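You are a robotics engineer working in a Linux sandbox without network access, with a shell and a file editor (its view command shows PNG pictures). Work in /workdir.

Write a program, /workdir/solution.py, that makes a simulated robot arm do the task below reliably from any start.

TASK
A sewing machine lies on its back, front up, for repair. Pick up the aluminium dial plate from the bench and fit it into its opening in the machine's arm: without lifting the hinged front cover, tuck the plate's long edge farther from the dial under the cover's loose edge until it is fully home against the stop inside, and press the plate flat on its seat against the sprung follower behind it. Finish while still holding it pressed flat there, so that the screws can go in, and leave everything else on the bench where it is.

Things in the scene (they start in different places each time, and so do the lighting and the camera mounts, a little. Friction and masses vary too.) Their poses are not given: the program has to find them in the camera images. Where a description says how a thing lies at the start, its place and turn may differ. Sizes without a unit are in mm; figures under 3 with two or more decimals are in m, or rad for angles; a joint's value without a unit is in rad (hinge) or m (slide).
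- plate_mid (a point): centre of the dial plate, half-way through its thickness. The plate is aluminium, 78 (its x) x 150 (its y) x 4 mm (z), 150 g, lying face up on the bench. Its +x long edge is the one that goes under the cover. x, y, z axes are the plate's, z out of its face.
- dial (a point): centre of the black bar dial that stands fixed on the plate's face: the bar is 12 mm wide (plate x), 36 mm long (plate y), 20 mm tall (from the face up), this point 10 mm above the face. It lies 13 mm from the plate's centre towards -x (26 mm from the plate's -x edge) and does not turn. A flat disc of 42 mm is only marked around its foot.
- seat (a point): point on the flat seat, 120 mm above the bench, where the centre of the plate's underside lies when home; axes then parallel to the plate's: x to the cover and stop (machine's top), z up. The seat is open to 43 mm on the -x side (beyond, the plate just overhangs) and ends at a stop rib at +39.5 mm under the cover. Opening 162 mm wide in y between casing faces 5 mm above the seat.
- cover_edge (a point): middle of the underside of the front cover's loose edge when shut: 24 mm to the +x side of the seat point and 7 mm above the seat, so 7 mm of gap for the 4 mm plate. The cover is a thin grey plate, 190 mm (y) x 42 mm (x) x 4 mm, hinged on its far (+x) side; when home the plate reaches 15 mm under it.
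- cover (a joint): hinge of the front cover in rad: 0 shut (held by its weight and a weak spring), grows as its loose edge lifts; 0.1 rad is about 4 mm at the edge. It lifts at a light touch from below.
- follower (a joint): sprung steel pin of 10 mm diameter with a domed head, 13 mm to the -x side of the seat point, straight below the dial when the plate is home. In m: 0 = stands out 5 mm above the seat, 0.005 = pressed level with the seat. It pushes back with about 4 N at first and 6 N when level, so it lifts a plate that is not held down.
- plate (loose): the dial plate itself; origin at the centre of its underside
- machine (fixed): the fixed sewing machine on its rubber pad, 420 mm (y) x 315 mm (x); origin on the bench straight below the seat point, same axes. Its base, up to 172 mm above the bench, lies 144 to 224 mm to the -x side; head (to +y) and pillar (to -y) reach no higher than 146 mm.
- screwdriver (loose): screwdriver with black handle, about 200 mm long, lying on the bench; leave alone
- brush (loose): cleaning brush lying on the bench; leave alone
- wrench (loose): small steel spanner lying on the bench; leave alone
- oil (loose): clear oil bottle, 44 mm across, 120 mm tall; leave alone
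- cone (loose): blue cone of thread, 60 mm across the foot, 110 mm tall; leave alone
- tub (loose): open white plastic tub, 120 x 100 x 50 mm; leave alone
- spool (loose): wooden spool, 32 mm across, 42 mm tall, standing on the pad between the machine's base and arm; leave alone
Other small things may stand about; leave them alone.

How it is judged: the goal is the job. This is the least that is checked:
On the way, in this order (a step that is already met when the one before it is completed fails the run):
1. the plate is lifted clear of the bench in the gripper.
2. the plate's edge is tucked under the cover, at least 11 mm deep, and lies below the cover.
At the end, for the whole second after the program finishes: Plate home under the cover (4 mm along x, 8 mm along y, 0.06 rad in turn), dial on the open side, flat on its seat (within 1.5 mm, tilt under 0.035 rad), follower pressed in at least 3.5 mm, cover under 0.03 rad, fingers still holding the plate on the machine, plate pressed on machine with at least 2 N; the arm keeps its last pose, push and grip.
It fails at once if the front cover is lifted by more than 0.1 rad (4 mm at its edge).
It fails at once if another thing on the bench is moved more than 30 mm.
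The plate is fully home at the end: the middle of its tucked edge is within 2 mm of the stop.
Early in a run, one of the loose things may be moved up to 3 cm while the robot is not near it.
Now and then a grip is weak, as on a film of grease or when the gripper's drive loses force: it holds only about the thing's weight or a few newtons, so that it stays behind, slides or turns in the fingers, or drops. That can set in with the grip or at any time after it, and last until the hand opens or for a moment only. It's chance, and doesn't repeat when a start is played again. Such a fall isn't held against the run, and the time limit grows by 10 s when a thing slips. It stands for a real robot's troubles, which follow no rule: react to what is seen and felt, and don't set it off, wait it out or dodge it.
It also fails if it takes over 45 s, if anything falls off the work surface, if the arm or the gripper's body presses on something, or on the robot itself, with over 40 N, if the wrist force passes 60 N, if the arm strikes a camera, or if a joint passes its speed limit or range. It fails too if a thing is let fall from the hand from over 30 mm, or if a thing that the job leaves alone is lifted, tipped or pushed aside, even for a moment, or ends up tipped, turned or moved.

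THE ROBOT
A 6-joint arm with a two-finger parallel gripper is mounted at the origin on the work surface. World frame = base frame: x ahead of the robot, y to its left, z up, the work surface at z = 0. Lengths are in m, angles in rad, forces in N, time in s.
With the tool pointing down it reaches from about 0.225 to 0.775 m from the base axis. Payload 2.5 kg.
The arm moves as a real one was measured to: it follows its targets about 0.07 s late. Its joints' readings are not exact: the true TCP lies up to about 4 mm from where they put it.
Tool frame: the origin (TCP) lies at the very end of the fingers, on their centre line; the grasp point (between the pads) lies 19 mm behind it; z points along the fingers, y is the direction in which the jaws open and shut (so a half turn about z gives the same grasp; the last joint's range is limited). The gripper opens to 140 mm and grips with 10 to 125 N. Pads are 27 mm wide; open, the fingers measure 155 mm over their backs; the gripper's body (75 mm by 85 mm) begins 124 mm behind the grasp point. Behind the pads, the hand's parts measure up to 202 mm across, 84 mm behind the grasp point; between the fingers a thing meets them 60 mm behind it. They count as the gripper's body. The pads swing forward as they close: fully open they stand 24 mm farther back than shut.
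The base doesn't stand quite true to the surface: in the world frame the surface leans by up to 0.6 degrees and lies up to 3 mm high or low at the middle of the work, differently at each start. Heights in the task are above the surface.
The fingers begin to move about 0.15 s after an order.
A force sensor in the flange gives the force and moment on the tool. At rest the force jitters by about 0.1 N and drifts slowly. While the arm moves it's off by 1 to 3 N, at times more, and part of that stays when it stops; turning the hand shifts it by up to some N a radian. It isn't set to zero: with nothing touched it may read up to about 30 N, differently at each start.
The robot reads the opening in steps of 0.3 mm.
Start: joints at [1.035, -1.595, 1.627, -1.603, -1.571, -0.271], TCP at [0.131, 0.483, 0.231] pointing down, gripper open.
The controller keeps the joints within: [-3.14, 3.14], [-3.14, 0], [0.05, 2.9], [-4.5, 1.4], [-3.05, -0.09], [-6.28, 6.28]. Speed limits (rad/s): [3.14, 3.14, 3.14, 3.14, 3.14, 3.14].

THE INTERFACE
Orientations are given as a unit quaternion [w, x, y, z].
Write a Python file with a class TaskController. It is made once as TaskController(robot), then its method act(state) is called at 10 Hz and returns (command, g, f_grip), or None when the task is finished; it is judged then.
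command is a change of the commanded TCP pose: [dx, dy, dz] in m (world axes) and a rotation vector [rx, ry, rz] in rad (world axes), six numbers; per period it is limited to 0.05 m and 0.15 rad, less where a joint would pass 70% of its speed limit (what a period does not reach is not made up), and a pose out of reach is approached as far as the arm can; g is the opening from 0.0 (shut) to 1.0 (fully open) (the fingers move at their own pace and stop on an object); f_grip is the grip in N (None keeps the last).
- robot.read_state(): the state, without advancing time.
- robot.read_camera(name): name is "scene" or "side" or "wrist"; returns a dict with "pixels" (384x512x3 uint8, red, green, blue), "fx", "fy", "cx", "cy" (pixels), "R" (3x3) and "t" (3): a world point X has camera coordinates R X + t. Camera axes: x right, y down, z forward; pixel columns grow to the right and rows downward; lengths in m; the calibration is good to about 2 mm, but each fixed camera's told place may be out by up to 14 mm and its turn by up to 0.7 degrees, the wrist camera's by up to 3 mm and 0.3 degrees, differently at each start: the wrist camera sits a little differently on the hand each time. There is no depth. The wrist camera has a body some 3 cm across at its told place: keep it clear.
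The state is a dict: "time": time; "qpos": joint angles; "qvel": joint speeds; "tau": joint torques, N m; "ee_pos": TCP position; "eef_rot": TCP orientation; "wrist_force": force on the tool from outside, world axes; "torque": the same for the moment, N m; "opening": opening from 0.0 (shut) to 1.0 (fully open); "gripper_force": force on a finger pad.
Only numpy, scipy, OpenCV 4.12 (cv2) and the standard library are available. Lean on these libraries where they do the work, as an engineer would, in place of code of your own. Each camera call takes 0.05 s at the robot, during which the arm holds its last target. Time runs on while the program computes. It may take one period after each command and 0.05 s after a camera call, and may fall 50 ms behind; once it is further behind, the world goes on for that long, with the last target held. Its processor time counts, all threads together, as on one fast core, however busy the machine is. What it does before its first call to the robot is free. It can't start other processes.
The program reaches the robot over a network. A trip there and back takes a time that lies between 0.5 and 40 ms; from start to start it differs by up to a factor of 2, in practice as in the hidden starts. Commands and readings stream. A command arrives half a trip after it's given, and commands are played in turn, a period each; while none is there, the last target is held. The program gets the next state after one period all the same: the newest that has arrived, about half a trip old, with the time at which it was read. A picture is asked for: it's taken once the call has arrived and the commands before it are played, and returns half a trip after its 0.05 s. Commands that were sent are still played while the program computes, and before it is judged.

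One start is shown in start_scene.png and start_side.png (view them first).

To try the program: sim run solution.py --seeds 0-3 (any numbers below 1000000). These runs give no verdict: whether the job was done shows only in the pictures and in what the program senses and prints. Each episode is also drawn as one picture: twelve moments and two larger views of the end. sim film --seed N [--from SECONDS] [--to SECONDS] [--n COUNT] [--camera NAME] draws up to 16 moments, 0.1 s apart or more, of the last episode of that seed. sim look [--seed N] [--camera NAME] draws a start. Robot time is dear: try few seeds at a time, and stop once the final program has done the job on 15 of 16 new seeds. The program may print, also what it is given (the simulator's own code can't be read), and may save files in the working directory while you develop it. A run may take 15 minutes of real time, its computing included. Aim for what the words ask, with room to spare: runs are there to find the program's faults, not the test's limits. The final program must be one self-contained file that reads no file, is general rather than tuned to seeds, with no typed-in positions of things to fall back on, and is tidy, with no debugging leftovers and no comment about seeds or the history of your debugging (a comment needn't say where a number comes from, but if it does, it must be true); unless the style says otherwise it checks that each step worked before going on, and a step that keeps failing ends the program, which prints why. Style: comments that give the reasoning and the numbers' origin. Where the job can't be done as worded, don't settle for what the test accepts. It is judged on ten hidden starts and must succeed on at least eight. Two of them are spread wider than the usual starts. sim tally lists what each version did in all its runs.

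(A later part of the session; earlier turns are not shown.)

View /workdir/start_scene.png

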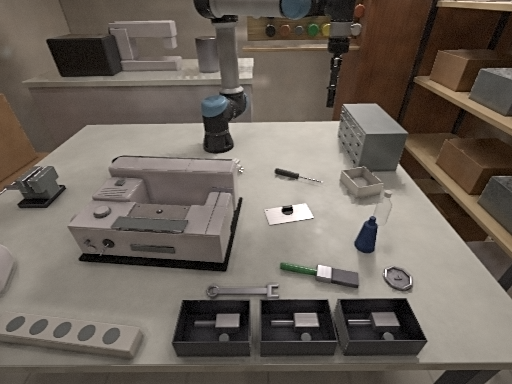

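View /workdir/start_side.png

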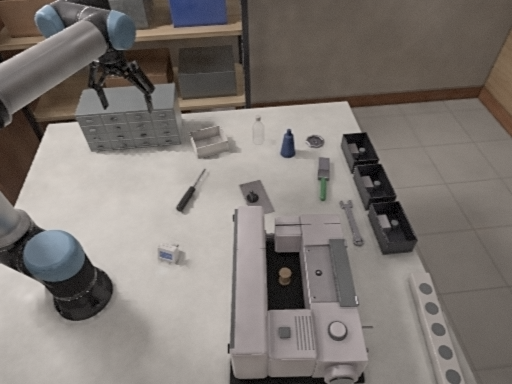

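```bash
cd /workdir; cat > solution.py <<'E'
"""Fit the dial plate into the arm of a sewing machine.

The fixed cameras find seat and plate roughly, the wrist camera exactly. The plate is gripped
across its bar dial, pressed flat on the seat short of the cover, and slid on the seat to the
stop. Lying flat, the 4 mm plate passes through the 7 mm gap without touching the cover.
Heights, the lean of the seat and the stop are found by touch.

Poses are 4x4 matrices. The plate's frame has its origin at the centre of its face.
"""
import cv2
import numpy as np
from scipy import fft
from scipy.optimize import least_squares
from scipy.spatial.transform import Rotation

cv2.setNumThreads(1)  # the time of all threads counts, so more of them gain nothing
MM = 1e-3

# From the task.
THICKNESS = 4 * MM
DIAL_X = -13 * MM  # the dial on the plate, and the follower on the seat
SEAT_HEIGHT = 120 * MM
HEAD_HEIGHT = 146 * MM
HOME_X = 0.5 * MM  # the plate's centre when its edge (39) meets the stop (39.5)
FULL_OPENING = 140 * MM

# Measured in rectified wrist pictures: the two screw holes, alike on plate and seat, and the
# scale dots 26 mm from the dial (less the one that merges with the plate's edge).
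HOLES = np.array([[-31, 66, 0], [-31, -66, 0]]) * MM
DOTS = np.array([[-13 + 26 * np.cos(a), 26 * np.sin(a), 0] for a in np.radians(range(18, 139, 24))]) * MM
HOLE_RADIUS, DOT_RADIUS = 2.5 * MM, 1.2 * MM
MARK_MATCH = 0.7  # clearly seen marks correlate with their template at 0.8 to 0.99
YAWS = np.radians(np.arange(-180, 180, 5))

# Height of the TCP for travel: clears the machine's 172 mm base even with a plate that has slid
# down to the very tips of the fingers (24 mm), on a bench that lies high.
TRAVEL_HEIGHT = 210 * MM
LANDING_X = -23 * MM  # the plate's centre on landing: its edge is then 8 mm short of the cover
GRIP, SOFT_GRIP = 60.0, 10.0  # N; in the soft grip the plate can swivel to lie flat
PRESS = 15.0  # N; 6 go to the follower and the rest to the seat
# In contact the arm was measured to give way by 1 mm to 13 N downwards and to 8 N sideways.
# These gains take out a quarter to a third of an error each period, which the delay allows.
PRESS_GAIN, PUSH_GAIN = 0.022 * MM, 0.035 * MM  # m per N
TURN_GAIN = 0.006  # rad per N m
SENSOR_LEVER = 0.345  # TCP to the point the moment is given about: moment / force against the stop
ATTEMPTS = 4

# The tool in a thing's frame: pointing down, jaws along the thing's x, camera on its +y side.
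# Plate and seat are both seen like this, so the error of the camera's mount cancels.
DOWN = np.array([[0, 1, 0, 0], [1, 0, 0, 0], [0, 0, -1, 0], [0, 0, 0, 1.0]])


class StepFailed(Exception):
    """A step did not work; the message says why."""


# ---------------------------------------------------------------------------------- geometry

def pose(xyz=(0, 0, 0), rotvec=(0, 0, 0)):
    T = np.eye(4)
    T[:3, :3] = Rotation.from_rotvec(rotvec).as_matrix()
    T[:3, 3] = xyz
    return T


def level_pose(x, y, z, yaw):
    return pose((x, y, z), (0, 0, yaw))


def raised(T, dz):
    return pose((0, 0, dz)) @ T


def at_travel_height(T):
    return raised(T, max(0.0, TRAVEL_HEIGHT - T[2, 3]))


def turn_between(A, B):
    return Rotation.from_matrix(B[:3, :3] @ A[:3, :3].T).as_rotvec()


def apply(T, points):
    return np.asarray(points) @ T[:3, :3].T + T[:3, 3]


# ------------------------------------------------------------------------------------ vision

def line(a, b, normal, signed, weight):
    """Outline rows (x, y, nx, ny, signed, weight) for an edge given in mm.

    A signed edge is brighter on its normal's side; an unsigned one may be either way round.
    """
    n = int(np.hypot(*np.subtract(b, a)))
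    return np.column_stack([np.linspace(a, b, n) * MM, np.tile([*normal, signed, weight / n], (n, 1))])


def dark_disc(radius, weight):
    """Outline rows for a dark disc at the dial's place."""
    a = np.linspace(0, 2 * np.pi, 120, endpoint=False)
    out = np.column_stack([np.cos(a), np.sin(a)])
    return np.column_stack([(DIAL_X, 0) + radius * out, out, np.tile([1, weight / len(a)], (len(a), 1))])


class Plate:
    """Shiny, so darker or brighter than the bench by the light: only its black disc is signed."""
    name = "plate"
    disc_radius = 21 * MM
    outline = np.vstack([
        dark_disc(disc_radius, 0.5),
        line((39, -75), (39, 75), (1, 0), 0, 0.14), line((-39, -75), (-39, 75), (1, 0), 0, 0.14),
        line((-39, 75), (39, 75), (0, 1), 0, 0.11), line((-39, -75), (39, -75), (0, 1), 0, 0.11)])


class Seat:
    """The follower's dark collar, the seat's open edge, the grey cover and the casing faces."""
    name = "seat"
    disc_radius = 8.5 * MM
    outline = np.vstack([
        dark_disc(disc_radius, 0.25),
        line((-43, -81), (-43, 81), (1, 0), 1, 0.15),
        line((24, -95), (24, 95), (-1, 0), 1, 0.15), line((66, -95), (66, 95), (1, 0), 0, 0.11),
        line((24, 95), (66, 95), (0, 1), 1, 0.09), line((24, -95), (66, -95), (0, -1), 1, 0.09),
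        line((-43, 81), (24, 81), (0, 1), 0, 0.08), line((-43, -81), (24, -81), (0, 1), 0, 0.08)])


class Picture:
    """A camera's projection and log brightness, in which an edge is as strong in shade as in light."""

    def __init__(self, cam):
        K = np.array([[cam["fx"], 0, cam["cx"]], [0, cam["fy"], cam["cy"]], [0, 0, 1]])
        self.projection = K @ np.column_stack([cam["R"], cam["t"]])
        grey = cv2.cvtColor(cam["pixels"], cv2.COLOR_RGB2GRAY).astype(np.float32)
        self.log = np.log((grey + 40) / 128)  # the offset keeps the noise in the blacks down

    def project(self, points):
        h = apply(self.projection, points)
        return h[..., :2] / h[..., 2:]

    def top_view(self, T, half, step):
        """The picture laid on the xy plane of frame T: 2 * half + 1 pixels a side, columns along x."""
        grid = np.array([[step, 0, -half * step], [0, step, -half * step], [0, 0, 0], [0, 0, 1]])
        return cv2.warpPerspective(self.log, self.projection @ T @ grid, (2 * half + 1,) * 2,
                                   flags=cv2.INTER_LINEAR | cv2.WARP_INVERSE_MAP,
                                   borderMode=cv2.BORDER_REPLICATE)

    def edge_field(self, centre, half, step):
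        """Edge directions in a top view: as they are, and with the angle doubled to lose the sign."""
        view = cv2.GaussianBlur(self.top_view(pose(centre), 2 * half, step / 2), (0, 0), 1.2)[::2, ::2]
        gx, gy = (cv2.Sobel(view, cv2.CV_32F, *d, scale=0.25) for d in ((1, 0), (0, 1)))
        size = np.sqrt(gx * gx + gy * gy + 0.06 ** 2)  # all contrasts well over 6 % count alike
        gx, gy = gx / size, gy / size
        return np.array([gx, gy, gx * gx - gy * gy, 2 * gx * gy])

    def find_marks(self, T, marks, radius, slack):
        """How far dark round marks lie from their places in frame T; NaN for one that isn't seen."""
        step = 0.4 * MM
        r, s = int((1.2 * radius + 1.5 * MM) / step), int(slack / step)
        template = np.tanh((np.hypot(*np.mgrid[-r:r + 1, -r:r + 1]) * step - radius) / MM).astype(np.float32)
        shifts = np.full((len(marks), 3), np.nan)
        for shift, mark in zip(shifts, marks):
            score = cv2.matchTemplate(self.top_view(T @ pose(mark), r + s, step), template, cv2.TM_CCOEFF_NORMED)
            _, peak, _, (j, i) = cv2.minMaxLoc(score)
            if peak > MARK_MATCH and 0 < i < 2 * s and 0 < j < 2 * s:
                # A parabola through the peak and its neighbours places it between the pixels.
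                shift[:] = [(k - s + (a - c) / (2 * (a - 2 * b + c) - 1e-9)) * step
                            for k, (a, b, c) in ((j, score[i, j - 1:j + 2]), (i, score[i - 1:i + 2, j]))] + [0]
        return shifts


def match_outline(pictures, outline, centre, reach, step):
    """Scores up to 1, indexed [picture, yaw, y, x], of a level outline around centre; and the x and y."""
    pad, half = int(np.hypot(outline[:, 0], outline[:, 1]).max() / step) + 2, int(reach / step)
    shape = (fft.next_fast_len(2 * (half + pad) + 1, real=True),) * 2
    fields = fft.rfft2([picture.edge_field(centre, half + pad, step) for picture in pictures], shape)
    signed, weight = outline[:, 4:5], outline[:, 5:6]
    scores = []
    for yaw in YAWS:
        turn = level_pose(0, 0, 0, yaw)[:2, :2].T
        col, row = (np.rint(outline[:, :2] @ turn / step).astype(int) + pad).T
        nx, ny = (outline[:, 2:4] @ turn).T
        kernel = np.zeros((2 * pad + 1, 2 * pad + 1, 4), np.float32)
        np.add.at(kernel, (row, col), weight * np.hstack([
            signed * np.column_stack([nx, ny]), (1 - signed) * np.column_stack([nx * nx - ny * ny, 2 * nx * ny])]))
        product = (fields * fft.rfft2(kernel.transpose(2, 0, 1), shape).conj()).sum(1)
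        scores.append(fft.irfft2(product, shape)[:, :2 * half + 1, :2 * half + 1])
    axis = np.arange(-half, half + 1) * step
    return np.stack(scores, 1), *np.meshgrid(centre[0] + axis, centre[1] + axis)


def rough_poses(pictures, thing, heights):
    """The three likeliest poses of a thing within the arm's reach, best first."""
    found = []
    for z in heights:
        scores, X, Y = match_outline(pictures, thing.outline, (0.3, 0, z), 0.65, 4.5 * MM)
        # The cameras may disagree by 2 cm, so each adds its best score within that distance.
        near = np.array([[cv2.dilate(layer, np.ones((9, 9), np.uint8)) for layer in s] for s in scores])
        total = near.sum(0) + (scores - near).max(0)
        total[:, (np.hypot(X, Y) < 0.225) | (np.hypot(X, Y) > 0.82)] = 0
        for _ in range(3):
            k, i, j = np.unravel_index(total.argmax(), total.shape)
            found.append((total[k, i, j], X[i, j], Y[i, j], z, YAWS[k]))
            total[:, np.hypot(X - X[i, j], Y - Y[i, j]) < 0.07] = 0
    return [level_pose(*best[1:]) for best in sorted(found, reverse=True)[:3]]


def exact_pose(picture, thing, guess):
    """A thing's pose from a close picture, or None if it isn't there.

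    The two screw holes give place and turn, and their spacing the height. The disc is the check.
    """
    (scores,), X, Y = match_outline([picture], thing.outline, guess[:3, 3], 70 * MM, 2.5 * MM)
    k, i, j = np.unravel_index(scores.argmax(), scores.shape)
    q = [X[i, j], Y[i, j], guess[2, 3], YAWS[k]]
    for slack in (9 * MM, 3 * MM):
        shifts = picture.find_marks(level_pose(*q), HOLES, HOLE_RADIUS, slack)
        if np.isnan(shifts).any():
            return None
        seen = picture.project(apply(level_pose(*q), HOLES + shifts))
        q = least_squares(lambda v: (picture.project(apply(level_pose(*v), HOLES)) - seen).ravel(),
                          q, method="lm").x
    disc = picture.find_marks(level_pose(*q), [(DIAL_X, 0, 0)], thing.disc_radius, 5 * MM)
    return None if np.isnan(disc).any() else level_pose(*q)


def dots_shift(picture, plate):
    """How far the scale dots, which stay in sight in the grip, lie from their places; or None."""
    shifts = picture.find_marks(plate, DOTS, DOT_RADIUS, 5 * MM)
    return np.nanmedian(shifts, axis=0) if np.isfinite(shifts[:, 0]).sum() >= 3 else None


# -------------------------------------------------------------------------------- controller

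class TaskController:
    """The steps are generators that yield one command a period."""

    def __init__(self, robot):
        self.robot = robot
        self.steps = self.run()
        self.state = self.tcp = self.target = None
        self.opening, self.grip = FULL_OPENING, SOFT_GRIP
        self.zero = np.zeros(6)  # the force sensor's reading with nothing touched
        self.holding = False
        self.seat = None
        # Set when the plate is gripped: its pose, the TCP in its frame, and the wrist picture.
        self.gripped_at = self.grasp = self.grip_picture = None

    def act(self, state):
        self.state = state
        self.tcp = pose(state["ee_pos"], Rotation.from_quat(np.roll(state["eef_rot"], -1)).as_rotvec())
        if self.target is None:
            self.target = self.tcp
        return next(self.steps, None)

    def run(self):
        for attempt in range(ATTEMPTS):
            try:
                if attempt:
                    yield from self.withdraw()
                if self.seat is None:
                    # Its outline's edges lie 0 to 11 mm above the seat.
                    guesses = rough_poses(self.pictures("scene", "side"), Seat, [SEAT_HEIGHT + 5 * MM])
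                    self.seat = yield from self.locate(Seat, guesses)
                plate = yield from self.locate(Plate, self.plate_guesses())
                yield from self.pick(plate)
                yield from self.carry()
                yield from self.fit()
                print("The plate is home and held pressed flat.")
                return
            except StepFailed as why:
                print(f"{self.state['time']:.1f} s: {why}.")
        print(f"Giving up after {ATTEMPTS} attempts, for the reasons above.")

    # Senses.

    def pictures(self, *names):
        return [Picture(self.robot.read_camera(name)) for name in names]

    def reading(self):
        return np.r_[self.state["wrist_force"], self.state["torque"]]

    def tare(self):
        """Let the arm come to rest, then zero the force sensor, whose offset shifts with each move."""
        yield from self.wait(2)
        readings = []
        for _ in range(3):
            yield from self.wait(1)
            readings.append(self.reading())
        self.zero = np.mean(readings, axis=0)

    def load(self):
        """Force on the tool and its moment about the TCP, in the seat's axes."""
        force, moment = np.split(self.reading() - self.zero, 2)
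        moment = moment - np.cross(SENSOR_LEVER * self.tcp[:3, 2], force)
        return force @ self.seat[:3, :3], moment @ self.seat[:3, :3]

    def plate_on_seat(self):
        """The centre of the held plate's underside in the seat's frame."""
        return apply(np.linalg.inv(self.seat) @ self.tcp @ np.linalg.inv(self.grasp), (0, 0, -THICKNESS))

    def shift_in_hand(self):
        """How far the plate seems to have moved since it was gripped; None if it is out of sight."""
        picture, = self.pictures("wrist")
        picture.projection = self.grip_picture.projection  # camera and plate have moved together
        return dots_shift(picture, self.gripped_at)

    def grip_is_weak(self):
        return self.state["gripper_force"] < 0.5 * self.grip

    def has_slipped(self):
        # Seen at the camera's slant, 0.6 mm is a slide of 2 mm down the fingers or a swivel of 2 degrees.
        shift = self.shift_in_hand()
        return shift is None or np.linalg.norm(shift) > 0.6 * MM

    # Motions.

    def command(self, T):
        change = np.r_[T[:3, 3] - self.target[:3, 3], turn_between(self.target, T)]
        self.target = T
        yield change, self.opening / FULL_OPENING, self.grip
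        if self.holding and self.state["opening"] * FULL_OPENING < 3 * MM:  # on the dial it reads 9 mm
            self.holding = False
            raise StepFailed("the plate has left the fingers")

    def wait(self, periods):
        for _ in range(periods):
            yield from self.command(self.target)

    def move(self, goal, acceleration=1.2, via=None):
        """Move smoothly through free space, straight or bending towards via; back off on a bump."""
        start, turn = self.target, turn_between(self.target, goal)
        # Turning the downward hand left turns the last joint back: go the other way near its limit.
        if abs(self.state["qpos"][5] - turn[2]) > 5.0 and abs(turn[2]) > 0.5:
            turn = turn * (1 - 2 * np.pi / np.linalg.norm(turn))
        a, c = start[:3, 3], goal[:3, 3]
        b = (a + c) / 2 if via is None else via
        length = 2 * max(np.linalg.norm(b - a), np.linalg.norm(c - b))
        # A cosine profile, within 0.45 m/s and 1.4 rad/s so that no command is cut short.
        seconds = np.pi / 2 * max(length / 0.45, np.linalg.norm(turn) / 1.4, np.sqrt(2 * length / acceleration))
        free, path = self.reading()[:3], [start]
        for s in (1 - np.cos(np.linspace(0, np.pi, int(10 * seconds) + 2)[1:])) / 2:
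            T = pose(rotvec=s * turn) @ start
            T[:3, 3] = (1 - s) ** 2 * a + 2 * s * (1 - s) * b + s ** 2 * c
            path.append(T)
            yield from self.command(T)
            # The second test lets a move start from a contact.
            if min(np.linalg.norm(self.reading()[:3] - rest) for rest in (free, self.zero[:3])) > 15:
                for back in path[-2:-5:-1]:
                    yield from self.command(back)
                raise StepFailed("the hand bumped into something")

    def lower_until(self, force, step, depth):
        """Go down by step each period until pushed back with force."""
        for _ in range(int(depth / step)):
            if self.load()[0][2] > force:
                return
            yield from self.command(raised(self.target, -step))
        raise StepFailed("nothing was felt below the hand")

    def press(self, force, slide=(0, 0), give=(0, 0, 0)):
        """One period of pressing down while sliding, and turning with the moments, in the seat's axes."""
        felt, moment = self.load()
        axes = self.seat[:3, :3]
        T = pose(rotvec=axes @ np.clip(TURN_GAIN * moment * give, -0.006, 0.006)) @ self.target
        T[:3, 3] = self.target[:3, 3] + axes @ (*slide, PRESS_GAIN * (felt[2] - force))
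        yield from self.command(T)

    def close_on_dial(self, force):
        """Close slowly with the fingertips kept on the plate's face.

        The tips then carry the press, which doesn't depend on the friction of the grip.
        """
        self.grip = SOFT_GRIP
        while self.opening > 0:
            self.opening = max(0.0, self.opening - 5 * MM)
            yield from self.press(force)
        for self.grip in (GRIP / 2, GRIP, GRIP, GRIP, GRIP):
            yield from self.press(force)
        if not 5 * MM < self.state["opening"] * FULL_OPENING < 15 * MM:
            raise StepFailed("the fingers did not close on the dial")

    # Steps of the job.

    def plate_guesses(self):
        """Rough poses of the plate. Once handled, it is likely below the hand, perhaps on the machine."""
        heights = [THICKNESS]
        if self.gripped_at is not None:
            heights += [SEAT_HEIGHT + 11 * MM, HEAD_HEIGHT + THICKNESS]
            yield rough_poses(self.pictures("wrist"), Plate, heights)[0]
        yield from rough_poses(self.pictures("scene", "side"), Plate, heights)

    def locate(self, thing, guesses):
        """Take the wrist camera over each guess in turn until it finds the thing."""
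        for guess in guesses:
            # 40 mm back puts both screw holes in the picture, clear of the open fingers.
            yield from self.move(at_travel_height(guess @ pose((DIAL_X, -40 * MM, 80 * MM)) @ DOWN))
            yield from self.wait(2)
            found = exact_pose(*self.pictures("wrist"), thing, guess)
            if found is not None:
                return found
        raise StepFailed(f"the {thing.name} was not found")

    def pick(self, plate):
        """Grip the dial and lift the plate clear."""
        on_face = plate @ pose((DIAL_X, 0, 0)) @ DOWN
        self.opening = 30 * MM  # 9 mm to each side of the dial, twice the camera's error
        yield from self.move(raised(on_face, self.target[2, 3] - on_face[2, 3] - 20 * MM))
        yield from self.move(raised(on_face, 6 * MM))
        yield from self.tare()
        yield from self.lower_until(2.5, 0.7 * MM, 25 * MM)
        yield from self.command(raised(self.target, self.tcp[2, 3] - self.target[2, 3]))  # undo the overrun
        yield from self.close_on_dial(4.0)
        # The jaws have centred the dial, so see where the plate lies now.
        self.grip_picture, = self.pictures("wrist")
        hole, = self.grip_picture.find_marks(plate, HOLES[:1], HOLE_RADIUS, 9 * MM)
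        plate = plate @ pose(np.nan_to_num(hole))
        shift = dots_shift(self.grip_picture, plate)
        if shift is None:
            raise StepFailed("the plate is not seen in the fingers")
        self.gripped_at = plate @ pose(shift)
        self.grasp = np.linalg.inv(self.gripped_at) @ self.tcp
        self.holding = True
        clear = raised(self.target, 20 * MM)
        for goal in (clear, at_travel_height(clear)):
            yield from self.move(goal, 0.7)
            if self.has_slipped() or self.grip_is_weak():
                raise StepFailed("the grip did not hold in the lift")

    def carry(self):
        """Bring the plate over the seat along the machine's arm, rather than over the well beside it."""
        via = apply(self.seat, (0, np.clip(self.plate_on_seat()[1], -0.25, 0.25), TRAVEL_HEIGHT - SEAT_HEIGHT))
        yield from self.move(at_travel_height(self.over_landing(0)), 0.9, via)

    def over_landing(self, height):
        """The TCP's pose with the plate's underside this high over its landing place."""
        return self.seat @ pose((LANDING_X, 0, THICKNESS + height)) @ self.grasp

    def fit(self):
        """Land the plate and slide it home; where that fails, back out and land again."""
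        for tries_left in (2, 1, 0):
            try:
                yield from self.land()
                yield from self.tuck()
                return
            except StepFailed as why:
                # The edge must be out from under the cover before the plate may rise.
                for _ in range(int((self.plate_on_seat()[0] - LANDING_X) / (2 * MM)) if self.holding else 0):
                    yield from self.press(PRESS, (-2 * MM, 0))
                if not (self.holding and tries_left):
                    raise
                print(f"{self.state['time']:.1f} s: {why}; landing again.")

    def land(self):
        """Press the plate flat on the seat, the follower under it and its edge short of the cover."""
        # 30 mm leaves room for a plate that has slid or swivelled; the follower stands out 5 mm.
        yield from self.move(self.over_landing(30 * MM), 0.7)
        slipped = self.has_slipped()
        if not slipped:
            yield from self.move(self.over_landing(9 * MM), 0.4)
        yield from self.tare()
        if slipped or self.has_slipped():
            print(f"{self.state['time']:.1f} s: the plate has moved in the fingers; gripping it anew on the seat.")
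            self.grip = SOFT_GRIP
            yield from self.lower_until(8.5, 1.0 * MM, 45 * MM)
            yield from self.move(raised(self.target, 6 * MM))  # else the follower would flick the plate up
            yield from self.grip_anew()
        else:
            yield from self.lower_until(2.5, 1.0 * MM, 15 * MM)  # the follower
            yield from self.lower_until(8.5, 0.5 * MM, 12 * MM)  # more than the follower's 6 N: the seat
        # Bench and seat lean, so one end touches first: roll until the load is in the middle.
        for _ in range(10):
            yield from self.press(PRESS, give=(1, 0, 0))
        if self.plate_on_seat()[2] > 4 * MM:  # the casing faces are 5 mm up
            raise StepFailed("the plate did not get down to the seat")

    def grip_anew(self):
        """Open and close again while the fingertips pin the plate to the seat."""
        self.opening = 18 * MM
        yield from self.wait(3)
        yield from self.lower_until(8.5, 0.8 * MM, 30 * MM)
        yield from self.close_on_dial(PRESS)
        shift = self.shift_in_hand()
        if shift is None:
            raise StepFailed("the plate is not seen in the fingers")
        self.gripped_at, self.grasp = self.gripped_at @ pose(shift), pose(-shift) @ self.grasp

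    def tuck(self):
        """Slide the pressed plate under the cover to the stop, and settle it there."""
        drags = []
        for _ in range(50):
            if self.grip_is_weak():
                yield from self.grip_anew()
            x, y, _ = self.plate_on_seat()
            drags.append(-self.load()[0][0])
            # The stop is a rise above the sliding friction, which is 3 N or so.
            if drags[-1] > max(np.median(drags), 3.0) + 4.0 and len(drags) > 4:
                break
            step = 1.5 * MM if x < HOME_X - 5.5 * MM else 0.5 * MM
            yield from self.press(PRESS, (step, np.clip(-0.2 * y, -0.5 * MM, 0.5 * MM)), (1, 0, 0))
        else:
            raise StepFailed("the stop was not felt")
        if abs(x - HOME_X) > 3 * MM:  # the cover's edge would stop it 15 mm short
            raise StepFailed(f"the plate stopped {abs(x - HOME_X) / MM:.1f} mm from home")
        yield from self.settle(np.median(drags) + 5.0)

    def settle(self, push):
        """Square the plate on stop and seat, until push, press and grip have been right for 0.8 s."""
        steady = 0
        for _ in range(50):
            if self.grip_is_weak():
                yield from self.grip_anew()
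                steady = 0
            force, _ = self.load()
            steady = steady + 1 if abs(force[0] + push) < 2.5 and abs(force[2] - PRESS) < 3.0 else 0
            if steady >= 8:
                return
            yield from self.press(PRESS, (PUSH_GAIN * (force[0] + push), 0), (1, 0, 1))
        raise StepFailed("the plate did not settle against the stop")

    def withdraw(self):
        """Get ready for a new attempt: put a held plate back, open the hand and rise."""
        if self.holding:
            try:
                yield from self.put_back()
            except StepFailed:
                if self.holding:
                    raise
        self.holding = False
        self.opening, self.grip = max(self.opening, 30 * MM), SOFT_GRIP
        yield from self.wait(3)
        yield from self.move(at_travel_height(self.target))
        self.opening = FULL_OPENING
        yield from self.wait(6)

    def put_back(self):
        """Set the plate down by touch where it was gripped; it may hang up to 20 mm low."""
        above = raised(self.gripped_at @ self.grasp, 20 * MM)
        if np.linalg.norm(above[:2, 3] - self.target[:2, 3]) > 5 * MM:
            yield from self.move(at_travel_height(self.target), 0.7)
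            yield from self.move(at_travel_height(above), 0.9)
        yield from self.move(above, 0.7)
        yield from self.tare()
        yield from self.lower_until(3.0, 1.0 * MM, 30 * MM)
E
cat > dbg_tail.py <<'E'

import pickle
np.set_printoptions(precision=2,suppress=True,linewidth=200)
Base=TaskController
VERBOSE=False
class TaskController(Base):
    def __init__(s,r):
        super().__init__(r); s.last=None; s.L=[]; s.pk=0; s.gf=0; s.cams=[]
    def stack(s):
        g=s.steps;n=[]
        while g is not None: n.append(g.__name__);g=g.gi_yieldfrom
        return '/'.join(x for x in n[1:] if x not in('command','wait'))
    def pictures(s,*names):
        c=[s.robot.read_camera(n) for n in names];s.cams+=[(s.state['time'],n,k) for n,k in zip(names,c)]
        return [Picture(k) for k in c]
    def shift_in_hand(s):
        r=super().shift_in_hand()
        if r is None or np.linalg.norm(r)>.25*MM or VERBOSE: print('  shift',round(s.state['time'],1),None if r is None else r[:2]/MM)
        return r
    def desc(s):
        t=f"{s.state['time']:.2f} {s.last} o{s.state['opening']*140:.1f} g{s.state['gripper_force']:.1f}"
        if s.seat is not None: t+=' F%s M%s'%s.load()
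        if s.grasp is not None: t+=' P%s R%s'%(s.plate_on_seat()/MM,np.degrees(turn_between(s.over_landing(0),s.target)@s.seat[:3,:3]))
        return t
    def act(s,st):
        out=super().act(st);k=s.stack();s.L.append(s.desc())
        if s.holding and abs(st['gripper_force']-s.gf)>8: print('  grip',s.L[-1])
        s.gf=st['gripper_force']
        if out is None or (k!=s.last and s.last in('fit/land/press',)): print(s.L[-1])
        s.last=k
        if out is None:
            n=int(abs(s.cams[1][2]['t'][0])*1e6);print('log',n,'seat',s.seat[:3,3],'plate',s.gripped_at[:3,3])
            open(f'/workdir/data/log_{n}.txt','w').write('\n'.join(s.L));pickle.dump(s.cams,open(f'/workdir/data/c_{n}.pkl','wb'))
        return out
E
cat > rock.py <<'E'
Dbg=TaskController
class TaskController(Dbg):
    def fit(s):
        yield from super().fit()
        yield from s.rock()
    def rock(s):
        for i in range(4): yield from s.press(PRESS,(-.001,0))
        for ax in (1,0):
          for d in [1]*6+[-1]*12+[1]*6:
            T=pose(rotvec=s.seat[:3,ax]*d*.003)@s.target;T[:3,3]=s.target[:3,3];T[2,3]+=PRESS_GAIN*(s.load()[0][2]-PRESS)
            yield from s.command(T)
E
cat solution.py dbg_tail.py rock.py > dbg.py; sim run dbg.py --seeds 7; grep -v -e 'locate' -e 'pick/move' $(ls -t data/log* | head -1)
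```

```text
seed 7: ran (28.01 s, 0.93 s of it while the program computed)
  peaks (forces smoothed over 0.04 s; joint_speed as a share of its limit): {'wrist_N': 19.98, 'joint_speed': 0.35}
  printed:
    The plate is home and held pressed flat.
    26.69 fit/rock o8.9 g61.9 F[ 1.16 -0.04 14.02] M[0.06 0.26 0.  ] P[-2.16 -0.11 -0.52] R[ 0.63 -0.   -0.24]
    log 450296 seat [0.63 0.01 0.12] plate [0.46 0.43 0.01]
seed 7 drawn, picture: /workdir/pics/film_10_7.png
1 run
0.00 None o139.9 g0.0
7.54 pick/tare o30.1 g0.0 F[-0.94 -4.94  0.41] M[ 1.57 -0.29  0.04]
7.64 pick/tare o30.1 g0.0 F[-0.51 -4.55  0.77] M[ 1.46 -0.15  0.03]
7.74 pick/tare o30.1 g0.0 F[-0.9  -4.95  0.73] M[ 1.59 -0.28  0.04]
7.84 pick/tare o30.1 g0.0 F[-1.08 -5.06  0.7 ] M[ 1.64 -0.35  0.04]
7.94 pick/tare o30.1 g0.0 F[0.24 0.1  0.21] M[-0.04  0.09 -0.  ]
8.04 pick/lower_until o30.1 g0.0 F[0.28 0.01 0.15] M[-0.    0.09  0.  ]
8.14 pick/lower_until o30.1 g0.0 F[0.11 0.03 0.13] M[-0.02  0.03  0.  ]
8.24 pick/lower_until o30.1 g0.0 F[-0.11 -0.4  -0.36] M[ 0.14 -0.04  0.01]
8.34 pick/lower_until o30.1 g0.0 F[ 0.23  0.01 -0.03] M[-0.01  0.07  0.01]
8.44 pick/lower_until o30.1 g0.0 F[0.39 0.31 0.21] M[-0.12  0.14  0.01]
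8.54 pick/lower_until o30.1 g0.0 F[ 0.12 -0.01  0.08] M[-0.01  0.04  0.  ]
8.64 pick/lower_until o30.1 g0.0 F[ 0.23  0.17 -0.31] M[-0.07  0.08 -0.  ]
8.74 pick/lower_until o30.1 g0.0 F[ 0.24  0.1  -0.44] M[-0.04  0.08  0.  ]
8.84 pick/lower_until o30.1 g0.0 F[ 0.07 -0.04 -0.12] M[0.   0.02 0.01]
8.94 pick/lower_until o30.1 g0.0 F[-0.2   0.06 -0.02] M[-0.02 -0.08  0.  ]
9.04 pick/lower_until o30.1 g0.0 F[-0.07  0.26  0.37] M[-0.09 -0.03  0.  ]
9.14 pick/lower_until o30.1 g4.2 F[-0.9  -0.63  8.34] M[0.05 0.12 0.02]
9.24 pick o30.1 g2.3 F[ 0.22 -0.06  4.83] M[ 0.06  0.   -0.01]
9.34 pick/close_on_dial/press o30.1 g0.3 F[0.26 0.31 0.26] M[-0.03  0.01 -0.01]
9.44 pick/close_on_dial/press o25.8 g1.5 F[-0.24 -0.18  3.16] M[ 0.21 -0.07 -0.  ]
9.54 pick/close_on_dial/press o21.0 g6.6 F[-0.42 -2.54  8.8 ] M[ 0.37  0.04 -0.02]
9.64 pick/close_on_dial/press o15.9 g1.0 F[0.37 0.11 2.8 ] M[ 0.03  0.05 -0.  ]
9.74 pick/close_on_dial/press o11.6 g10.1 F[ 0.45 -0.61  3.08] M[ 0.2   0.03 -0.01]
9.84 pick/close_on_dial/press o11.6 g10.8 F[-0.27 -0.8   5.34] M[ 0.18 -0.04 -0.01]
9.94 pick/close_on_dial/press o10.4 g31.7 F[-0.49  0.19  6.06] M[-0.05 -0.13 -0.02]
10.04 pick/close_on_dial/press o8.9 g61.3 F[-0.03  0.4   6.72] M[-0.04 -0.01 -0.01]
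10.14 pick/close_on_dial/press o8.9 g61.3 F[-0.12  0.63  5.94] M[-0.03 -0.14  0.  ]
10.24 pick/close_on_dial/press o8.9 g61.2 F[0.79 0.71 5.42] M[0.03 0.07 0.  ]
10.34 pick/close_on_dial/press o8.9 g61.2 F[0.44 0.85 5.13] M[-0.03 -0.07 -0.01] P[-208.35  396.96 -117.69] R[ 0.02  0.11 95.52]
12.25 carry/move o8.9 g60.5 F[-0.14  0.43 -1.51] M[-0.12 -0.   -0.  ] P[-208.06  396.11   85.81] R[ 0.02  0.11 92.93]
12.35 carry/move o8.9 g60.5 F[-0.85  0.53 -1.79] M[-0.11 -0.17 -0.01] P[-203.82  393.45   85.76] R[ 0.02  0.1  89.77]
12.45 carry/move o8.9 g60.5 F[-1.12  0.42 -1.04] M[-0.08 -0.29  0.  ] P[-194.03  387.23   85.79] R[ 0.02  0.1  85.45]
12.55 carry/move o8.9 g60.5 F[-0.93  0.85 -2.31] M[-0.21 -0.25  0.  ] P[-179.35  377.28   85.84] R[ 0.02  0.09 80.11]
12.65 carry/move o8.9 g60.5 F[-0.6   2.32 -1.97] M[-0.71 -0.15  0.01] P[-160.83  363.51   85.88] R[ 0.02  0.09 73.88]
12.75 carry/move o8.9 g60.5 F[ 0.35  1.04 -1.72] M[-0.28  0.14  0.01] P[-139.74  345.89   85.92] R[ 0.01  0.08 66.95]
12.85 carry/move o8.9 g60.5 F[-0.31  2.04 -2.43] M[-0.62 -0.13  0.02] P[-117.5   324.44   85.94] R[ 0.01  0.07 59.49]
12.95 carry/move o8.9 g60.5 F[ 0.02  1.91 -1.3 ] M[-0.58 -0.04  0.02] P[-95.49 299.33  85.96] R[ 0.01  0.06 51.71]
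13.05 carry/move o8.9 g60.5 F[ 0.89  1.17 -2.16] M[-0.33  0.24  0.02] P[-74.95 270.91  85.98] R[ 0.01  0.05 43.82]
13.15 carry/move o8.9 g60.5 F[ 0.84  1.79 -1.74] M[-0.55  0.2   0.01] P[-57.02 239.7   85.98] R[ 0.01  0.04 36.04]
13.25 carry/move o8.9 g60.5 F[ 1.89  2.03 -1.92] M[-0.66  0.55  0.02] P[-42.37 206.49  85.93] R[ 0.01  0.03 28.58]
13.35 carry/move o8.9 g60.5 F[ 3.36 -0.03 -1.28] M[0.04 1.06 0.01] P[-31.31 172.24  85.95] R[ 0.    0.03 21.64]
13.45 carry/move o8.9 g60.5 F[ 3.4   0.54 -1.73] M[-0.19  1.07  0.01] P[-23.91 138.08  85.92] R[ 0.    0.02 15.41]
13.55 carry/move o8.9 g60.5 F[ 2.36 -0.41 -2.7 ] M[0.12 0.71 0.  ] P[-19.79 105.25  85.88] R[ 0.    0.01 10.07]
13.65 carry/move o8.9 g60.5 F[ 1.99 -0.95 -2.55] M[ 0.28  0.62 -0.01] P[-18.31  75.01  85.84] R[0.   0.01 5.76]
13.75 carry/move o8.9 g60.5 F[ 3.08 -0.35 -2.29] M[ 0.06  0.99 -0.01] P[-18.69  48.63  85.8 ] R[0.   0.   2.59]
13.85 carry/move o8.9 g60.5 F[ 2.77  0.07 -2.53] M[-0.12  0.9  -0.01] P[-20.04  27.22  85.76] R[0.   0.   0.65]
13.95 carry/move o8.9 g60.5 F[ 1.97 -0.43 -2.29] M[ 0.04  0.64 -0.02] P[-21.58  11.73  85.72] R[ 0. -0. -0.]
14.05 carry/move o8.9 g60.5 F[ 2.78 -0.61 -1.99] M[ 0.1   0.92 -0.02] P[-22.64   2.82  85.74] R[ 0. -0. -0.]
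14.15 fit/fit/land/move o8.9 g60.5 F[ 2.39 -0.04 -1.06] M[-0.03  0.77 -0.01] P[-22.96  -0.03  85.04] R[ 0. -0. -0.]
14.25 fit/fit/land/move o8.9 g60.5 F[ 2.67 -0.03 -0.51] M[ 0.04  0.86 -0.01] P[-22.89  -0.09  81.12] R[ 0. -0. -0.]
14.35 fit/fit/land/move o8.9 g60.5 F[ 3.13 -0.22 -1.38] M[ 0.1   1.03 -0.01] P[-22.89  -0.03  72.63] R[ 0. -0. -0.]
14.45 fit/fit/land/move o8.9 g60.5 F[ 2.64  0.27 -2.62] M[-0.08  0.86 -0.02] P[-22.97  -0.    61.13] R[-0. -0. -0.]
14.55 fit/fit/land/move o8.9 g60.5 F[ 2.89  0.73 -2.19] M[-0.23  0.95 -0.02] P[-23.08   0.01  48.97] R[-0. -0. -0.]
14.65 fit/fit/land/move o8.9 g60.5 F[ 2.25  0.19 -2.1 ] M[-0.05  0.74 -0.02] P[-23.21   0.02  38.55] R[-0.  0. -0.]
14.75 fit/fit/land/move o8.9 g60.5 F[ 2.34  0.5  -2.07] M[-0.15  0.77 -0.02] P[-23.31   0.03  31.93] R[-0.  0. -0.]
14.92 fit/fit/land/move o8.9 g60.5 F[ 3.1   0.17 -0.72] M[-0.04  1.01 -0.02] P[-23.1    0.    29.41] R[-0.  0. -0.]
15.02 fit/fit/land/move o8.9 g60.5 F[ 2.84  0.01 -1.04] M[ 0.02  0.92 -0.01] P[-23.    -0.    27.54] R[-0.  0. -0.]
15.12 fit/fit/land/move o8.9 g60.5 F[ 3.06  0.15 -0.97] M[-0.03  1.01 -0.02] P[-23.04   0.    23.38] R[-0.  0. -0.]
15.22 fit/fit/land/move o8.9 g60.5 F[ 3.21  0.21 -1.59] M[-0.05  1.07 -0.02] P[-23.08   0.01  18.14] R[-0.  0. -0.]
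15.32 fit/fit/land/move o8.9 g60.5 F[ 3.07  0.12 -1.42] M[-0.02  1.02 -0.01] P[-23.15   0.01  13.2 ] R[-0.  0. -0.]
15.42 fit/fit/land/move o8.9 g60.5 F[ 2.58  0.48 -2.14] M[-0.14  0.86 -0.01] P[-23.18   0.02   9.94] R[-0.  0. -0.]
15.52 fit/fit/land/tare o8.9 g60.5 F[ 2.45  0.56 -1.78] M[-0.17  0.81 -0.01] P[-23.18   0.01   8.8 ] R[-0.  0. -0.]
15.62 fit/fit/land/tare o8.9 g60.5 F[ 2.15  0.1  -1.6 ] M[-0.01  0.7  -0.01] P[-23.12   0.01   8.81] R[-0.  0. -0.]
15.72 fit/fit/land/tare o8.9 g60.5 F[ 2.36 -0.   -1.35] M[ 0.02  0.78 -0.01] P[-23.11   0.01   8.84] R[-0.  0. -0.]
15.82 fit/fit/land/tare o8.9 g60.5 F[ 2.36  0.44 -1.76] M[-0.13  0.77 -0.01] P[-23.1    0.02   8.84] R[-0.  0. -0.]
15.92 fit/fit/land/tare o8.9 g60.5 F[ 0.21 -0.2  -0.03] M[0.07 0.07 0.  ] P[-23.11   0.01   8.84] R[-0.  0. -0.]
16.09 fit/fit/land/lower_until o8.9 g60.5 F[ 0.08 -0.17  0.45] M[0.06 0.02 0.  ] P[-23.06   0.01   8.61] R[-0.  0. -0.]
16.19 fit/fit/land/lower_until o8.9 g60.5 F[ 0.14  0.67 -0.39] M[-0.23  0.04 -0.01] P[-23.1    0.01   7.62] R[-0.  0. -0.]
16.29 fit/fit/land/lower_until o8.9 g60.5 F[-0.    0.41 -0.15] M[-0.13 -0.01 -0.  ] P[-23.11   0.01   6.61] R[-0.  0. -0.]
16.39 fit/fit/land/lower_until o8.9 g60.5 F[0.12 0.   0.23] M[ 0.01  0.03 -0.  ] P[-23.1   0.    5.6] R[-0.  0. -0.]
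16.49 fit/fit/land/lower_until o8.9 g60.5 F[ 0.3  -0.25  0.15] M[ 0.09  0.1  -0.  ] P[-23.1    0.     4.61] R[-0.  0. -0.]
16.59 fit/fit/land/lower_until o8.9 g60.9 F[-0.32  0.31  4.3 ] M[-0.08 -0.01  0.01] P[-22.94  -0.01   3.86] R[-0.  0. -0.]
16.69 fit/fit/land/lower_until o8.9 g60.9 F[-0.17  0.27  4.04] M[-0.06  0.04  0.  ] P[-22.88  -0.01   3.13] R[-0.  0. -0.]
16.79 fit/fit/land/lower_until o8.9 g60.9 F[-0.56  0.33  4.36] M[-0.08 -0.04 -0.  ] P[-22.87   0.     2.65] R[-0.  0. -0.]
16.89 fit/fit/land/lower_until o8.9 g60.9 F[-0.62  0.16  4.43] M[-0.   -0.04 -0.01] P[-22.87   0.     2.16] R[-0.  0. -0.]
16.99 fit/fit/land/lower_until o8.9 g60.9 F[-0.42  0.12  4.77] M[ 0.   -0.04 -0.  ] P[-22.84   0.     1.69] R[-0.  0. -0.]
17.09 fit/fit/land/lower_until o8.9 g60.9 F[-0.33 -0.21  4.93] M[0.12 0.01 0.  ] P[-22.83  -0.     1.2 ] R[-0.  0. -0.]
17.19 fit/fit/land/lower_until o8.9 g61.0 F[-0.53  0.09  5.09] M[ 0.03 -0.03  0.  ] P[-22.82  -0.     0.72] R[-0.  0. -0.]
17.29 fit/fit/land/lower_until o8.9 g61.0 F[-0.51 -0.1   6.26] M[0.06 0.06 0.01] P[-22.81  -0.01   0.24] R[-0.  0. -0.]
17.39 fit/fit/land/lower_until o8.9 g61.4 F[-1.32 -0.35  8.54] M[ 0.21 -0.07  0.03] P[-22.7   -0.03  -0.07] R[ 0.07 -0.    0.  ]
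17.49 fit/fit/land/press o8.9 g62.0 F[-1.28 -0.53 10.03] M[0.4  0.05 0.06] P[-22.61   0.    -0.27] R[0.21 0.   0.  ]
17.59 fit/fit/land/press o8.9 g62.0 F[-1.28 -0.17 10.36] M[ 0.29 -0.08  0.05] P[-22.55   0.02  -0.34] R[ 0.31 -0.    0.  ]
17.69 fit/fit/land/press o8.9 g61.9 F[-1.36 -0.39  9.97] M[ 0.38 -0.14  0.05] P[-22.55   0.03  -0.45] R[0.44 0.   0.  ]
17.79 fit/fit/land/press o8.9 g61.8 F[-1.39  0.32 10.02] M[ 0.11 -0.12  0.04] P[-22.56   0.04  -0.56] R[0.48 0.   0.  ]
17.89 fit/fit/land/press o8.9 g61.9 F[-1.4   0.58 11.81] M[0.08 0.07 0.02] P[-22.54   0.04  -0.6 ] R[ 0.51 -0.    0.  ]
17.99 fit/fit/land/press o8.9 g61.9 F[-1.67  0.22 12.47] M[ 0.17 -0.05  0.01] P[-22.49   0.06  -0.6 ] R[0.57 0.   0.  ]
18.09 fit/fit/land/press o8.9 g61.9 F[-1.87  0.67 13.04] M[-0.01 -0.04  0.01] P[-22.47   0.06  -0.62] R[ 0.56 -0.    0.  ]
18.19 fit/fit/land/press o8.9 g61.9 F[-2.25  0.8  13.36] M[-0.03 -0.1   0.02] P[-22.45   0.05  -0.62] R[0.55 0.   0.  ]
18.29 fit/fit/land/press o8.9 g61.9 F[-2.47  0.6  13.57] M[ 0.02 -0.09  0.01] P[-22.45   0.07  -0.63] R[ 0.56 -0.    0.  ]
18.39 fit/fit/land/press o8.9 g61.9 F[-2.21  0.32 14.26] M[ 0.09 -0.12  0.02] P[-22.41   0.05  -0.63] R[ 0.59 -0.    0.  ]
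18.49 fit/fit/tuck/press o8.9 g62.0 F[-2.82  0.43 14.15] M[-0.04 -0.14  0.  ] P[-22.02   0.04  -0.64] R[ 0.58 -0.    0.  ]
18.59 fit/fit/tuck/press o8.9 g62.0 F[-2.59  0.07 14.43] M[ 0.06 -0.02  0.01] P[-20.6    0.03  -0.62] R[0.6 0.  0. ]
18.69 fit/fit/tuck/press o8.9 g62.0 F[-2.92  0.37 14.89] M[-0.05 -0.09  0.01] P[-19.09  -0.01  -0.62] R[0.58 0.   0.  ]
18.79 fit/fit/tuck/press o8.9 g62.0 F[-2.64  0.02 15.  ] M[0.02 0.03 0.  ] P[-17.57  -0.06  -0.61] R[0.59 0.   0.  ]
18.89 fit/fit/tuck/press o8.9 g62.0 F[-2.8   0.07 15.42] M[-0.   -0.01  0.01] P[-16.08  -0.05  -0.61] R[ 0.59 -0.    0.  ]
18.99 fit/fit/tuck/press o8.9 g62.0 F[-3.07  0.12 14.68] M[-0.   -0.08  0.01] P[-14.58  -0.03  -0.6 ] R[ 0.58 -0.    0.  ]
19.09 fit/fit/tuck/press o8.9 g62.0 F[-2.23  0.1  14.74] M[-0.    0.23  0.01] P[-13.08  -0.03  -0.59] R[0.58 0.   0.  ]
19.19 fit/fit/tuck/press o8.9 g62.0 F[-2.53 -0.12 14.43] M[0.08 0.15 0.01] P[-11.59  -0.03  -0.6 ] R[0.61 0.   0.  ]
19.29 fit/fit/tuck/press o8.9 g62.1 F[-2.51 -0.05 15.23] M[0.07 0.19 0.  ] P[-10.09   0.01  -0.59] R[ 0.63 -0.    0.  ]
19.39 fit/fit/tuck/press o8.9 g62.1 F[-2.35  0.16 15.45] M[-0.02  0.26  0.01] P[-8.59 -0.01 -0.59] R[ 0.63 -0.    0.  ]
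19.49 fit/fit/tuck/press o8.9 g62.0 F[-2.72 -0.09 15.19] M[0.03 0.14 0.01] P[-7.1  -0.02 -0.59] R[ 0.64 -0.    0.  ]
19.59 fit/fit/tuck/press o8.9 g62.0 F[-2.92 -0.03 15.04] M[0.03 0.08 0.  ] P[-5.6  -0.01 -0.57] R[ 0.65 -0.    0.  ]
19.69 fit/fit/tuck/press o8.9 g62.0 F[-3.    0.08 15.26] M[-0.03  0.07  0.  ] P[-4.11 -0.   -0.58] R[ 0.64 -0.    0.  ]
19.79 fit/fit/tuck/press o8.9 g62.1 F[-2.71 -0.13 15.49] M[0.04 0.13 0.01] P[-2.85 -0.02 -0.57] R[ 0.65 -0.    0.  ]
19.89 fit/fit/tuck/press o8.9 g62.1 F[-2.4   0.46 15.42] M[-0.18  0.22  0.01] P[-2.3  -0.01 -0.53] R[ 0.59 -0.    0.  ]
19.99 fit/fit/tuck/press o8.9 g62.1 F[-3.07  0.09 15.32] M[-0.1  -0.02  0.  ] P[-1.83 -0.05 -0.55] R[ 0.55 -0.    0.  ]
20.09 fit/fit/tuck/press o8.9 g62.1 F[-2.63  0.22 15.29] M[-0.1   0.14  0.01] P[-1.32 -0.03 -0.54] R[ 0.52 -0.    0.  ]
20.19 fit/fit/tuck/press o8.9 g62.0 F[-2.56  0.22 15.18] M[-0.05  0.15  0.01] P[-0.82  0.   -0.53] R[0.5 0.  0. ]
20.29 fit/fit/tuck/press o8.9 g62.0 F[-2.67  0.22 15.05] M[-0.01  0.1   0.01] P[-0.33  0.02 -0.55] R[0.5 0.  0. ]
20.39 fit/fit/tuck/press o8.9 g62.0 F[-2.59  0.12 14.92] M[0.06 0.11 0.01] P[ 0.18  0.03 -0.53] R[ 0.52 -0.    0.  ]
20.49 fit/fit/tuck/press o8.9 g62.2 F[-4.65  0.45 17.05] M[ 0.02  0.15 -0.1 ] P[ 0.58  0.05 -0.53] R[ 0.52 -0.    0.  ]
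20.59 fit/fit/tuck/press o8.9 g62.4 F[-7.91  0.68 17.9 ] M[-0.   -0.02 -0.22] P[ 0.82  0.07 -0.53] R[ 0.52 -0.   -0.07]
20.69 fit/fit/tuck/settle/press o8.9 g62.4 F[-9.86  0.61 19.06] M[-0.02 -0.03 -0.21] P[ 0.9   0.08 -0.53] R[ 0.52 -0.   -0.15]
20.79 fit/fit/tuck/settle/press o8.9 g62.3 F[-8.51  0.27 17.21] M[ 0.07  0.12 -0.14] P[ 0.89  0.07 -0.52] R[ 0.54 -0.   -0.19]
20.89 fit/fit/tuck/settle/press o8.9 g62.2 F[-7.84  0.19 16.15] M[ 0.1   0.05 -0.08] P[ 0.87  0.03 -0.51] R[ 0.58 -0.   -0.22]
20.99 fit/fit/tuck/settle/press o8.9 g62.1 F[-7.37 -0.02 15.72] M[ 0.09  0.09 -0.03] P[ 0.87 -0.01 -0.51] R[ 0.6  -0.   -0.23]
21.09 fit/fit/tuck/settle/press o8.9 g62.1 F[-7.47  0.24 15.47] M[-0.01  0.03 -0.01] P[ 0.86  0.01 -0.5 ] R[ 0.6  -0.   -0.24]
21.19 fit/fit/tuck/settle/press o8.9 g62.1 F[-7.8  -0.07 15.91] M[ 0.09 -0.07 -0.01] P[ 0.86  0.01 -0.51] R[ 0.63 -0.   -0.24]
21.29 fit/fit/tuck/settle/press o8.9 g62.1 F[-7.79  0.22 15.7 ] M[-0.04 -0.1  -0.01] P[ 0.86  0.01 -0.51] R[ 0.62 -0.   -0.24]
21.39 fit/fit/tuck/settle/press o8.9 g62.1 F[-7.43  0.1  15.22] M[ 0.03 -0.02  0.01] P[ 0.86  0.01 -0.5 ] R[ 0.63 -0.   -0.24]
21.49 fit/fit/tuck/settle/press o8.9 g62.0 F[-7.38 -0.14 15.49] M[ 0.1  -0.01 -0.  ] P[ 0.85  0.01 -0.5 ] R[ 0.63 -0.   -0.24]
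21.59 fit/rock/press o8.9 g61.7 F[-3.11  0.08 12.01] M[ 0.08  0.09 -0.02] P[ 0.75  0.01 -0.49] R[ 0.63 -0.   -0.24]
21.69 fit/rock/press o8.9 g61.5 F[ 1.5   0.43 10.26] M[-0.09  0.06 -0.  ] P[ 0.38 -0.01 -0.43] R[ 0.63 -0.   -0.24]
21.79 fit/rock/press o8.9 g61.5 F[ 2.19 -0.12 11.01] M[ 0.05  0.25 -0.01] P[-0.5  -0.06 -0.43] R[ 0.63 -0.   -0.24]
21.89 fit/rock/press o8.9 g61.7 F[ 2.1  -0.08 12.04] M[ 0.03  0.22 -0.  ] P[-1.43 -0.09 -0.45] R[ 0.63  0.17 -0.24]
21.99 fit/rock o8.9 g61.7 F[ 1.59  0.02 11.71] M[-0.05  0.14 -0.01] P[-2.2  -0.09 -0.5 ] R[ 0.63  0.34 -0.24]
22.09 fit/rock o8.9 g61.8 F[ 1.26  0.34 12.74] M[-0.05  0.23 -0.01] P[-2.27 -0.03 -0.6 ] R[ 0.63  0.51 -0.24]
22.19 fit/rock o8.9 g61.9 F[ 0.31  0.46 13.65] M[-0.08  0.08 -0.  ] P[-2.27 -0.04 -0.64] R[ 0.63  0.69 -0.24]
22.29 fit/rock o8.9 g61.9 F[-0.28 -0.07 14.08] M[ 0.11 -0.03 -0.01] P[-2.3  -0.03 -0.69] R[ 0.63  0.86 -0.25]
22.39 fit/rock o8.9 g61.9 F[-1.2   0.12 14.73] M[ 0.04 -0.26 -0.01] P[-2.32 -0.04 -0.73] R[ 0.63  1.03 -0.25]
22.49 fit/rock o8.9 g61.8 F[-1.04 -0.04 14.48] M[ 0.07 -0.2  -0.  ] P[-2.33 -0.04 -0.74] R[ 0.63  0.86 -0.25]
22.59 fit/rock o8.9 g62.0 F[-1.26  0.38 15.19] M[-0.05 -0.28 -0.  ] P[-2.27 -0.05 -0.75] R[ 0.63  0.69 -0.24]
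22.69 fit/rock o8.9 g62.4 F[-0.06  0.22 14.46] M[-0.04 -0.08 -0.01] P[-2.25 -0.09 -0.72] R[ 0.63  0.51 -0.24]
22.79 fit/rock o8.9 g62.2 F[ 0.05  0.25 14.48] M[-0.08 -0.11  0.  ] P[-2.22 -0.08 -0.68] R[ 0.63  0.34 -0.24]
22.89 fit/rock o8.9 g62.0 F[ 0.53  0.68 14.43] M[-0.23  0.05 -0.01] P[-2.2  -0.09 -0.65] R[ 0.63  0.17 -0.24]
22.99 fit/rock o8.9 g62.0 F[ 0.91  0.03 14.51] M[ 0.    0.18 -0.01] P[-2.18 -0.08 -0.62] R[ 0.63 -0.   -0.24]
23.09 fit/rock o8.9 g62.0 F[ 1.09  0.44 14.97] M[-0.13  0.26 -0.01] P[-2.15 -0.08 -0.58] R[ 0.63 -0.17 -0.24]
23.19 fit/rock o8.9 g62.0 F[ 0.73  0.5  15.35] M[-0.14  0.27 -0.  ] P[-2.14 -0.09 -0.52] R[ 0.63 -0.34 -0.24]
23.29 fit/rock o8.9 g62.1 F[ 0.48 -0.23 15.78] M[ 0.1   0.33 -0.02] P[-2.13 -0.08 -0.43] R[ 0.63 -0.52 -0.24]
23.39 fit/rock o8.9 g62.1 F[-0.02 -0.08 16.35] M[ 0.06  0.29 -0.01] P[-2.13 -0.08 -0.35] R[ 0.63 -0.69 -0.24]
23.49 fit/rock o8.9 g62.2 F[-0.39  0.14 16.67] M[-0.02  0.28 -0.02] P[-2.12 -0.09 -0.25] R[ 0.63 -0.86 -0.24]
23.59 fit/rock o8.9 g62.2 F[-0.34  0.08 17.03] M[-0.    0.39 -0.01] P[-2.11 -0.08 -0.15] R[ 0.63 -1.03 -0.23]
23.69 fit/rock o8.9 g62.2 F[-0.51  0.18 17.2 ] M[-0.03  0.43 -0.02] P[-2.11 -0.09 -0.05] R[ 0.63 -0.86 -0.24]
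23.79 fit/rock o8.9 g62.1 F[-0.23  0.1  15.63] M[-0.04  0.31 -0.03] P[-2.18 -0.07 -0.01] R[ 0.63 -0.69 -0.24]
23.89 fit/rock o8.9 g62.1 F[ 0.17  0.18 15.35] M[ 0.    0.45 -0.02] P[-2.19 -0.04 -0.08] R[ 0.63 -0.52 -0.24]
23.99 fit/rock o8.9 g62.0 F[ 0.3   0.35 14.51] M[-0.04  0.37 -0.01] P[-2.19 -0.04 -0.18] R[ 0.63 -0.34 -0.24]
24.09 fit/rock o8.9 g62.0 F[ 0.46  0.18 14.18] M[ 0.03  0.29 -0.01] P[-2.19 -0.04 -0.27] R[ 0.63 -0.17 -0.24]
24.19 fit/rock o8.9 g61.9 F[ 1.07  0.27 13.61] M[-0.01  0.37 -0.01] P[-2.2  -0.03 -0.37] R[ 0.63 -0.   -0.24]
24.29 fit/rock o8.9 g61.9 F[ 0.78  0.41 13.6 ] M[-0.05  0.16 -0.02] P[-2.21 -0.04 -0.46] R[ 0.8  -0.   -0.24]
24.39 fit/rock o8.9 g61.9 F[ 0.9   0.28 13.6 ] M[-0.06  0.25  0.  ] P[-2.19 -0.07 -0.53] R[ 0.97 -0.   -0.24]
24.49 fit/rock o8.9 g61.9 F[ 1.04  0.53 13.59] M[-0.15  0.18 -0.01] P[-2.16 -0.03 -0.52] R[ 1.15  0.   -0.24]
24.59 fit/rock o8.9 g62.1 F[ 1.1   1.47 13.91] M[-0.47  0.25 -0.  ] P[-2.16  0.01 -0.53] R[ 1.32  0.   -0.24]
24.69 fit/rock o8.9 g62.7 F[ 1.15  1.47 14.84] M[-0.5   0.33 -0.  ] P[-2.16  0.04 -0.51] R[ 1.49  0.   -0.24]
24.79 fit/rock o8.9 g63.4 F[ 1.08  2.07 15.13] M[-0.71  0.39 -0.  ] P[-2.17  0.08 -0.5 ] R[ 1.66  0.   -0.24]
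24.89 fit/rock o8.9 g64.2 F[ 0.37  2.29 15.69] M[-0.85  0.29 -0.02] P[-2.16  0.1  -0.43] R[ 1.49  0.   -0.24]
24.99 fit/rock o8.9 g64.3 F[ 0.12  1.73 16.5 ] M[-0.74  0.23 -0.02] P[-2.15  0.09 -0.36] R[ 1.32  0.   -0.24]
25.09 fit/rock o8.9 g63.6 F[ 0.72  1.3  14.69] M[-0.55  0.25  0.  ] P[-2.17  0.05 -0.42] R[ 1.15  0.   -0.24]
25.19 fit/rock o8.9 g62.9 F[ 1.06  1.35 13.93] M[-0.58  0.24  0.01] P[-2.18  0.04 -0.49] R[ 0.97 -0.   -0.24]
25.29 fit/rock o8.9 g62.3 F[ 0.89  1.08 14.78] M[-0.48  0.23 -0.  ] P[-2.18 -0.01 -0.53] R[ 0.8  -0.   -0.24]
25.39 fit/rock o8.9 g62.0 F[ 0.83  0.13 14.96] M[-0.16  0.25  0.  ] P[-2.17 -0.05 -0.52] R[ 0.63 -0.   -0.24]
25.49 fit/rock o8.9 g62.0 F[ 1.05  0.11 14.9 ] M[-0.15  0.35  0.01] P[-2.18 -0.09 -0.53] R[ 0.46 -0.   -0.24]
25.59 fit/rock o8.9 g62.0 F[ 1.08 -0.63 14.79] M[0.1  0.38 0.01] P[-2.18 -0.14 -0.53] R[ 0.29 -0.   -0.24]
25.69 fit/rock o8.9 g62.0 F[ 0.99 -1.31 14.98] M[0.33 0.36 0.01] P[-2.18 -0.18 -0.53] R[ 0.11 -0.   -0.24]
25.79 fit/rock o8.9 g62.2 F[ 0.38 -1.22 15.07] M[0.32 0.19 0.01] P[-2.17 -0.23 -0.54] R[-0.06 -0.   -0.24]
25.89 fit/rock o8.9 g62.8 F[ 0.62 -1.81 15.38] M[0.56 0.3  0.02] P[-2.17 -0.25 -0.54] R[-0.23 -0.   -0.24]
25.99 fit/rock o8.9 g63.5 F[-0.38 -1.84 15.72] M[0.62 0.07 0.03] P[-2.16 -0.28 -0.49] R[-0.4  -0.   -0.24]
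26.09 fit/rock o8.9 g64.1 F[-0.27 -2.16 17.21] M[0.78 0.27 0.04] P[-2.15 -0.29 -0.42] R[-0.23 -0.   -0.24]
26.19 fit/rock o8.9 g64.2 F[-0.3  -1.95 16.89] M[0.77 0.18 0.03] P[-2.11 -0.28 -0.32] R[-0.06 -0.   -0.24]
26.29 fit/rock o8.9 g63.4 F[ 0.33 -1.94 14.88] M[0.71 0.16 0.02] P[-2.13 -0.26 -0.36] R[ 0.11 -0.   -0.24]
26.39 fit/rock o8.9 g62.7 F[ 0.98 -1.08 13.96] M[0.41 0.19 0.01] P[-2.15 -0.23 -0.43] R[ 0.29 -0.   -0.24]
26.49 fit/rock o8.9 g62.3 F[ 1.01 -1.4  13.45] M[ 0.52  0.12 -0.  ] P[-2.17 -0.2  -0.51] R[ 0.46 -0.   -0.24]
26.59 fit/rock o8.9 g61.9 F[ 1.17 -0.57 14.02] M[0.25 0.23 0.  ] P[-2.16 -0.16 -0.51] R[ 0.63 -0.   -0.24]
26.69 fit/rock o8.9 g61.9 F[ 1.16 -0.04 14.02] M[0.06 0.26 0.  ] P[-2.16 -0.11 -0.52] R[ 0.63 -0.   -0.24]
```

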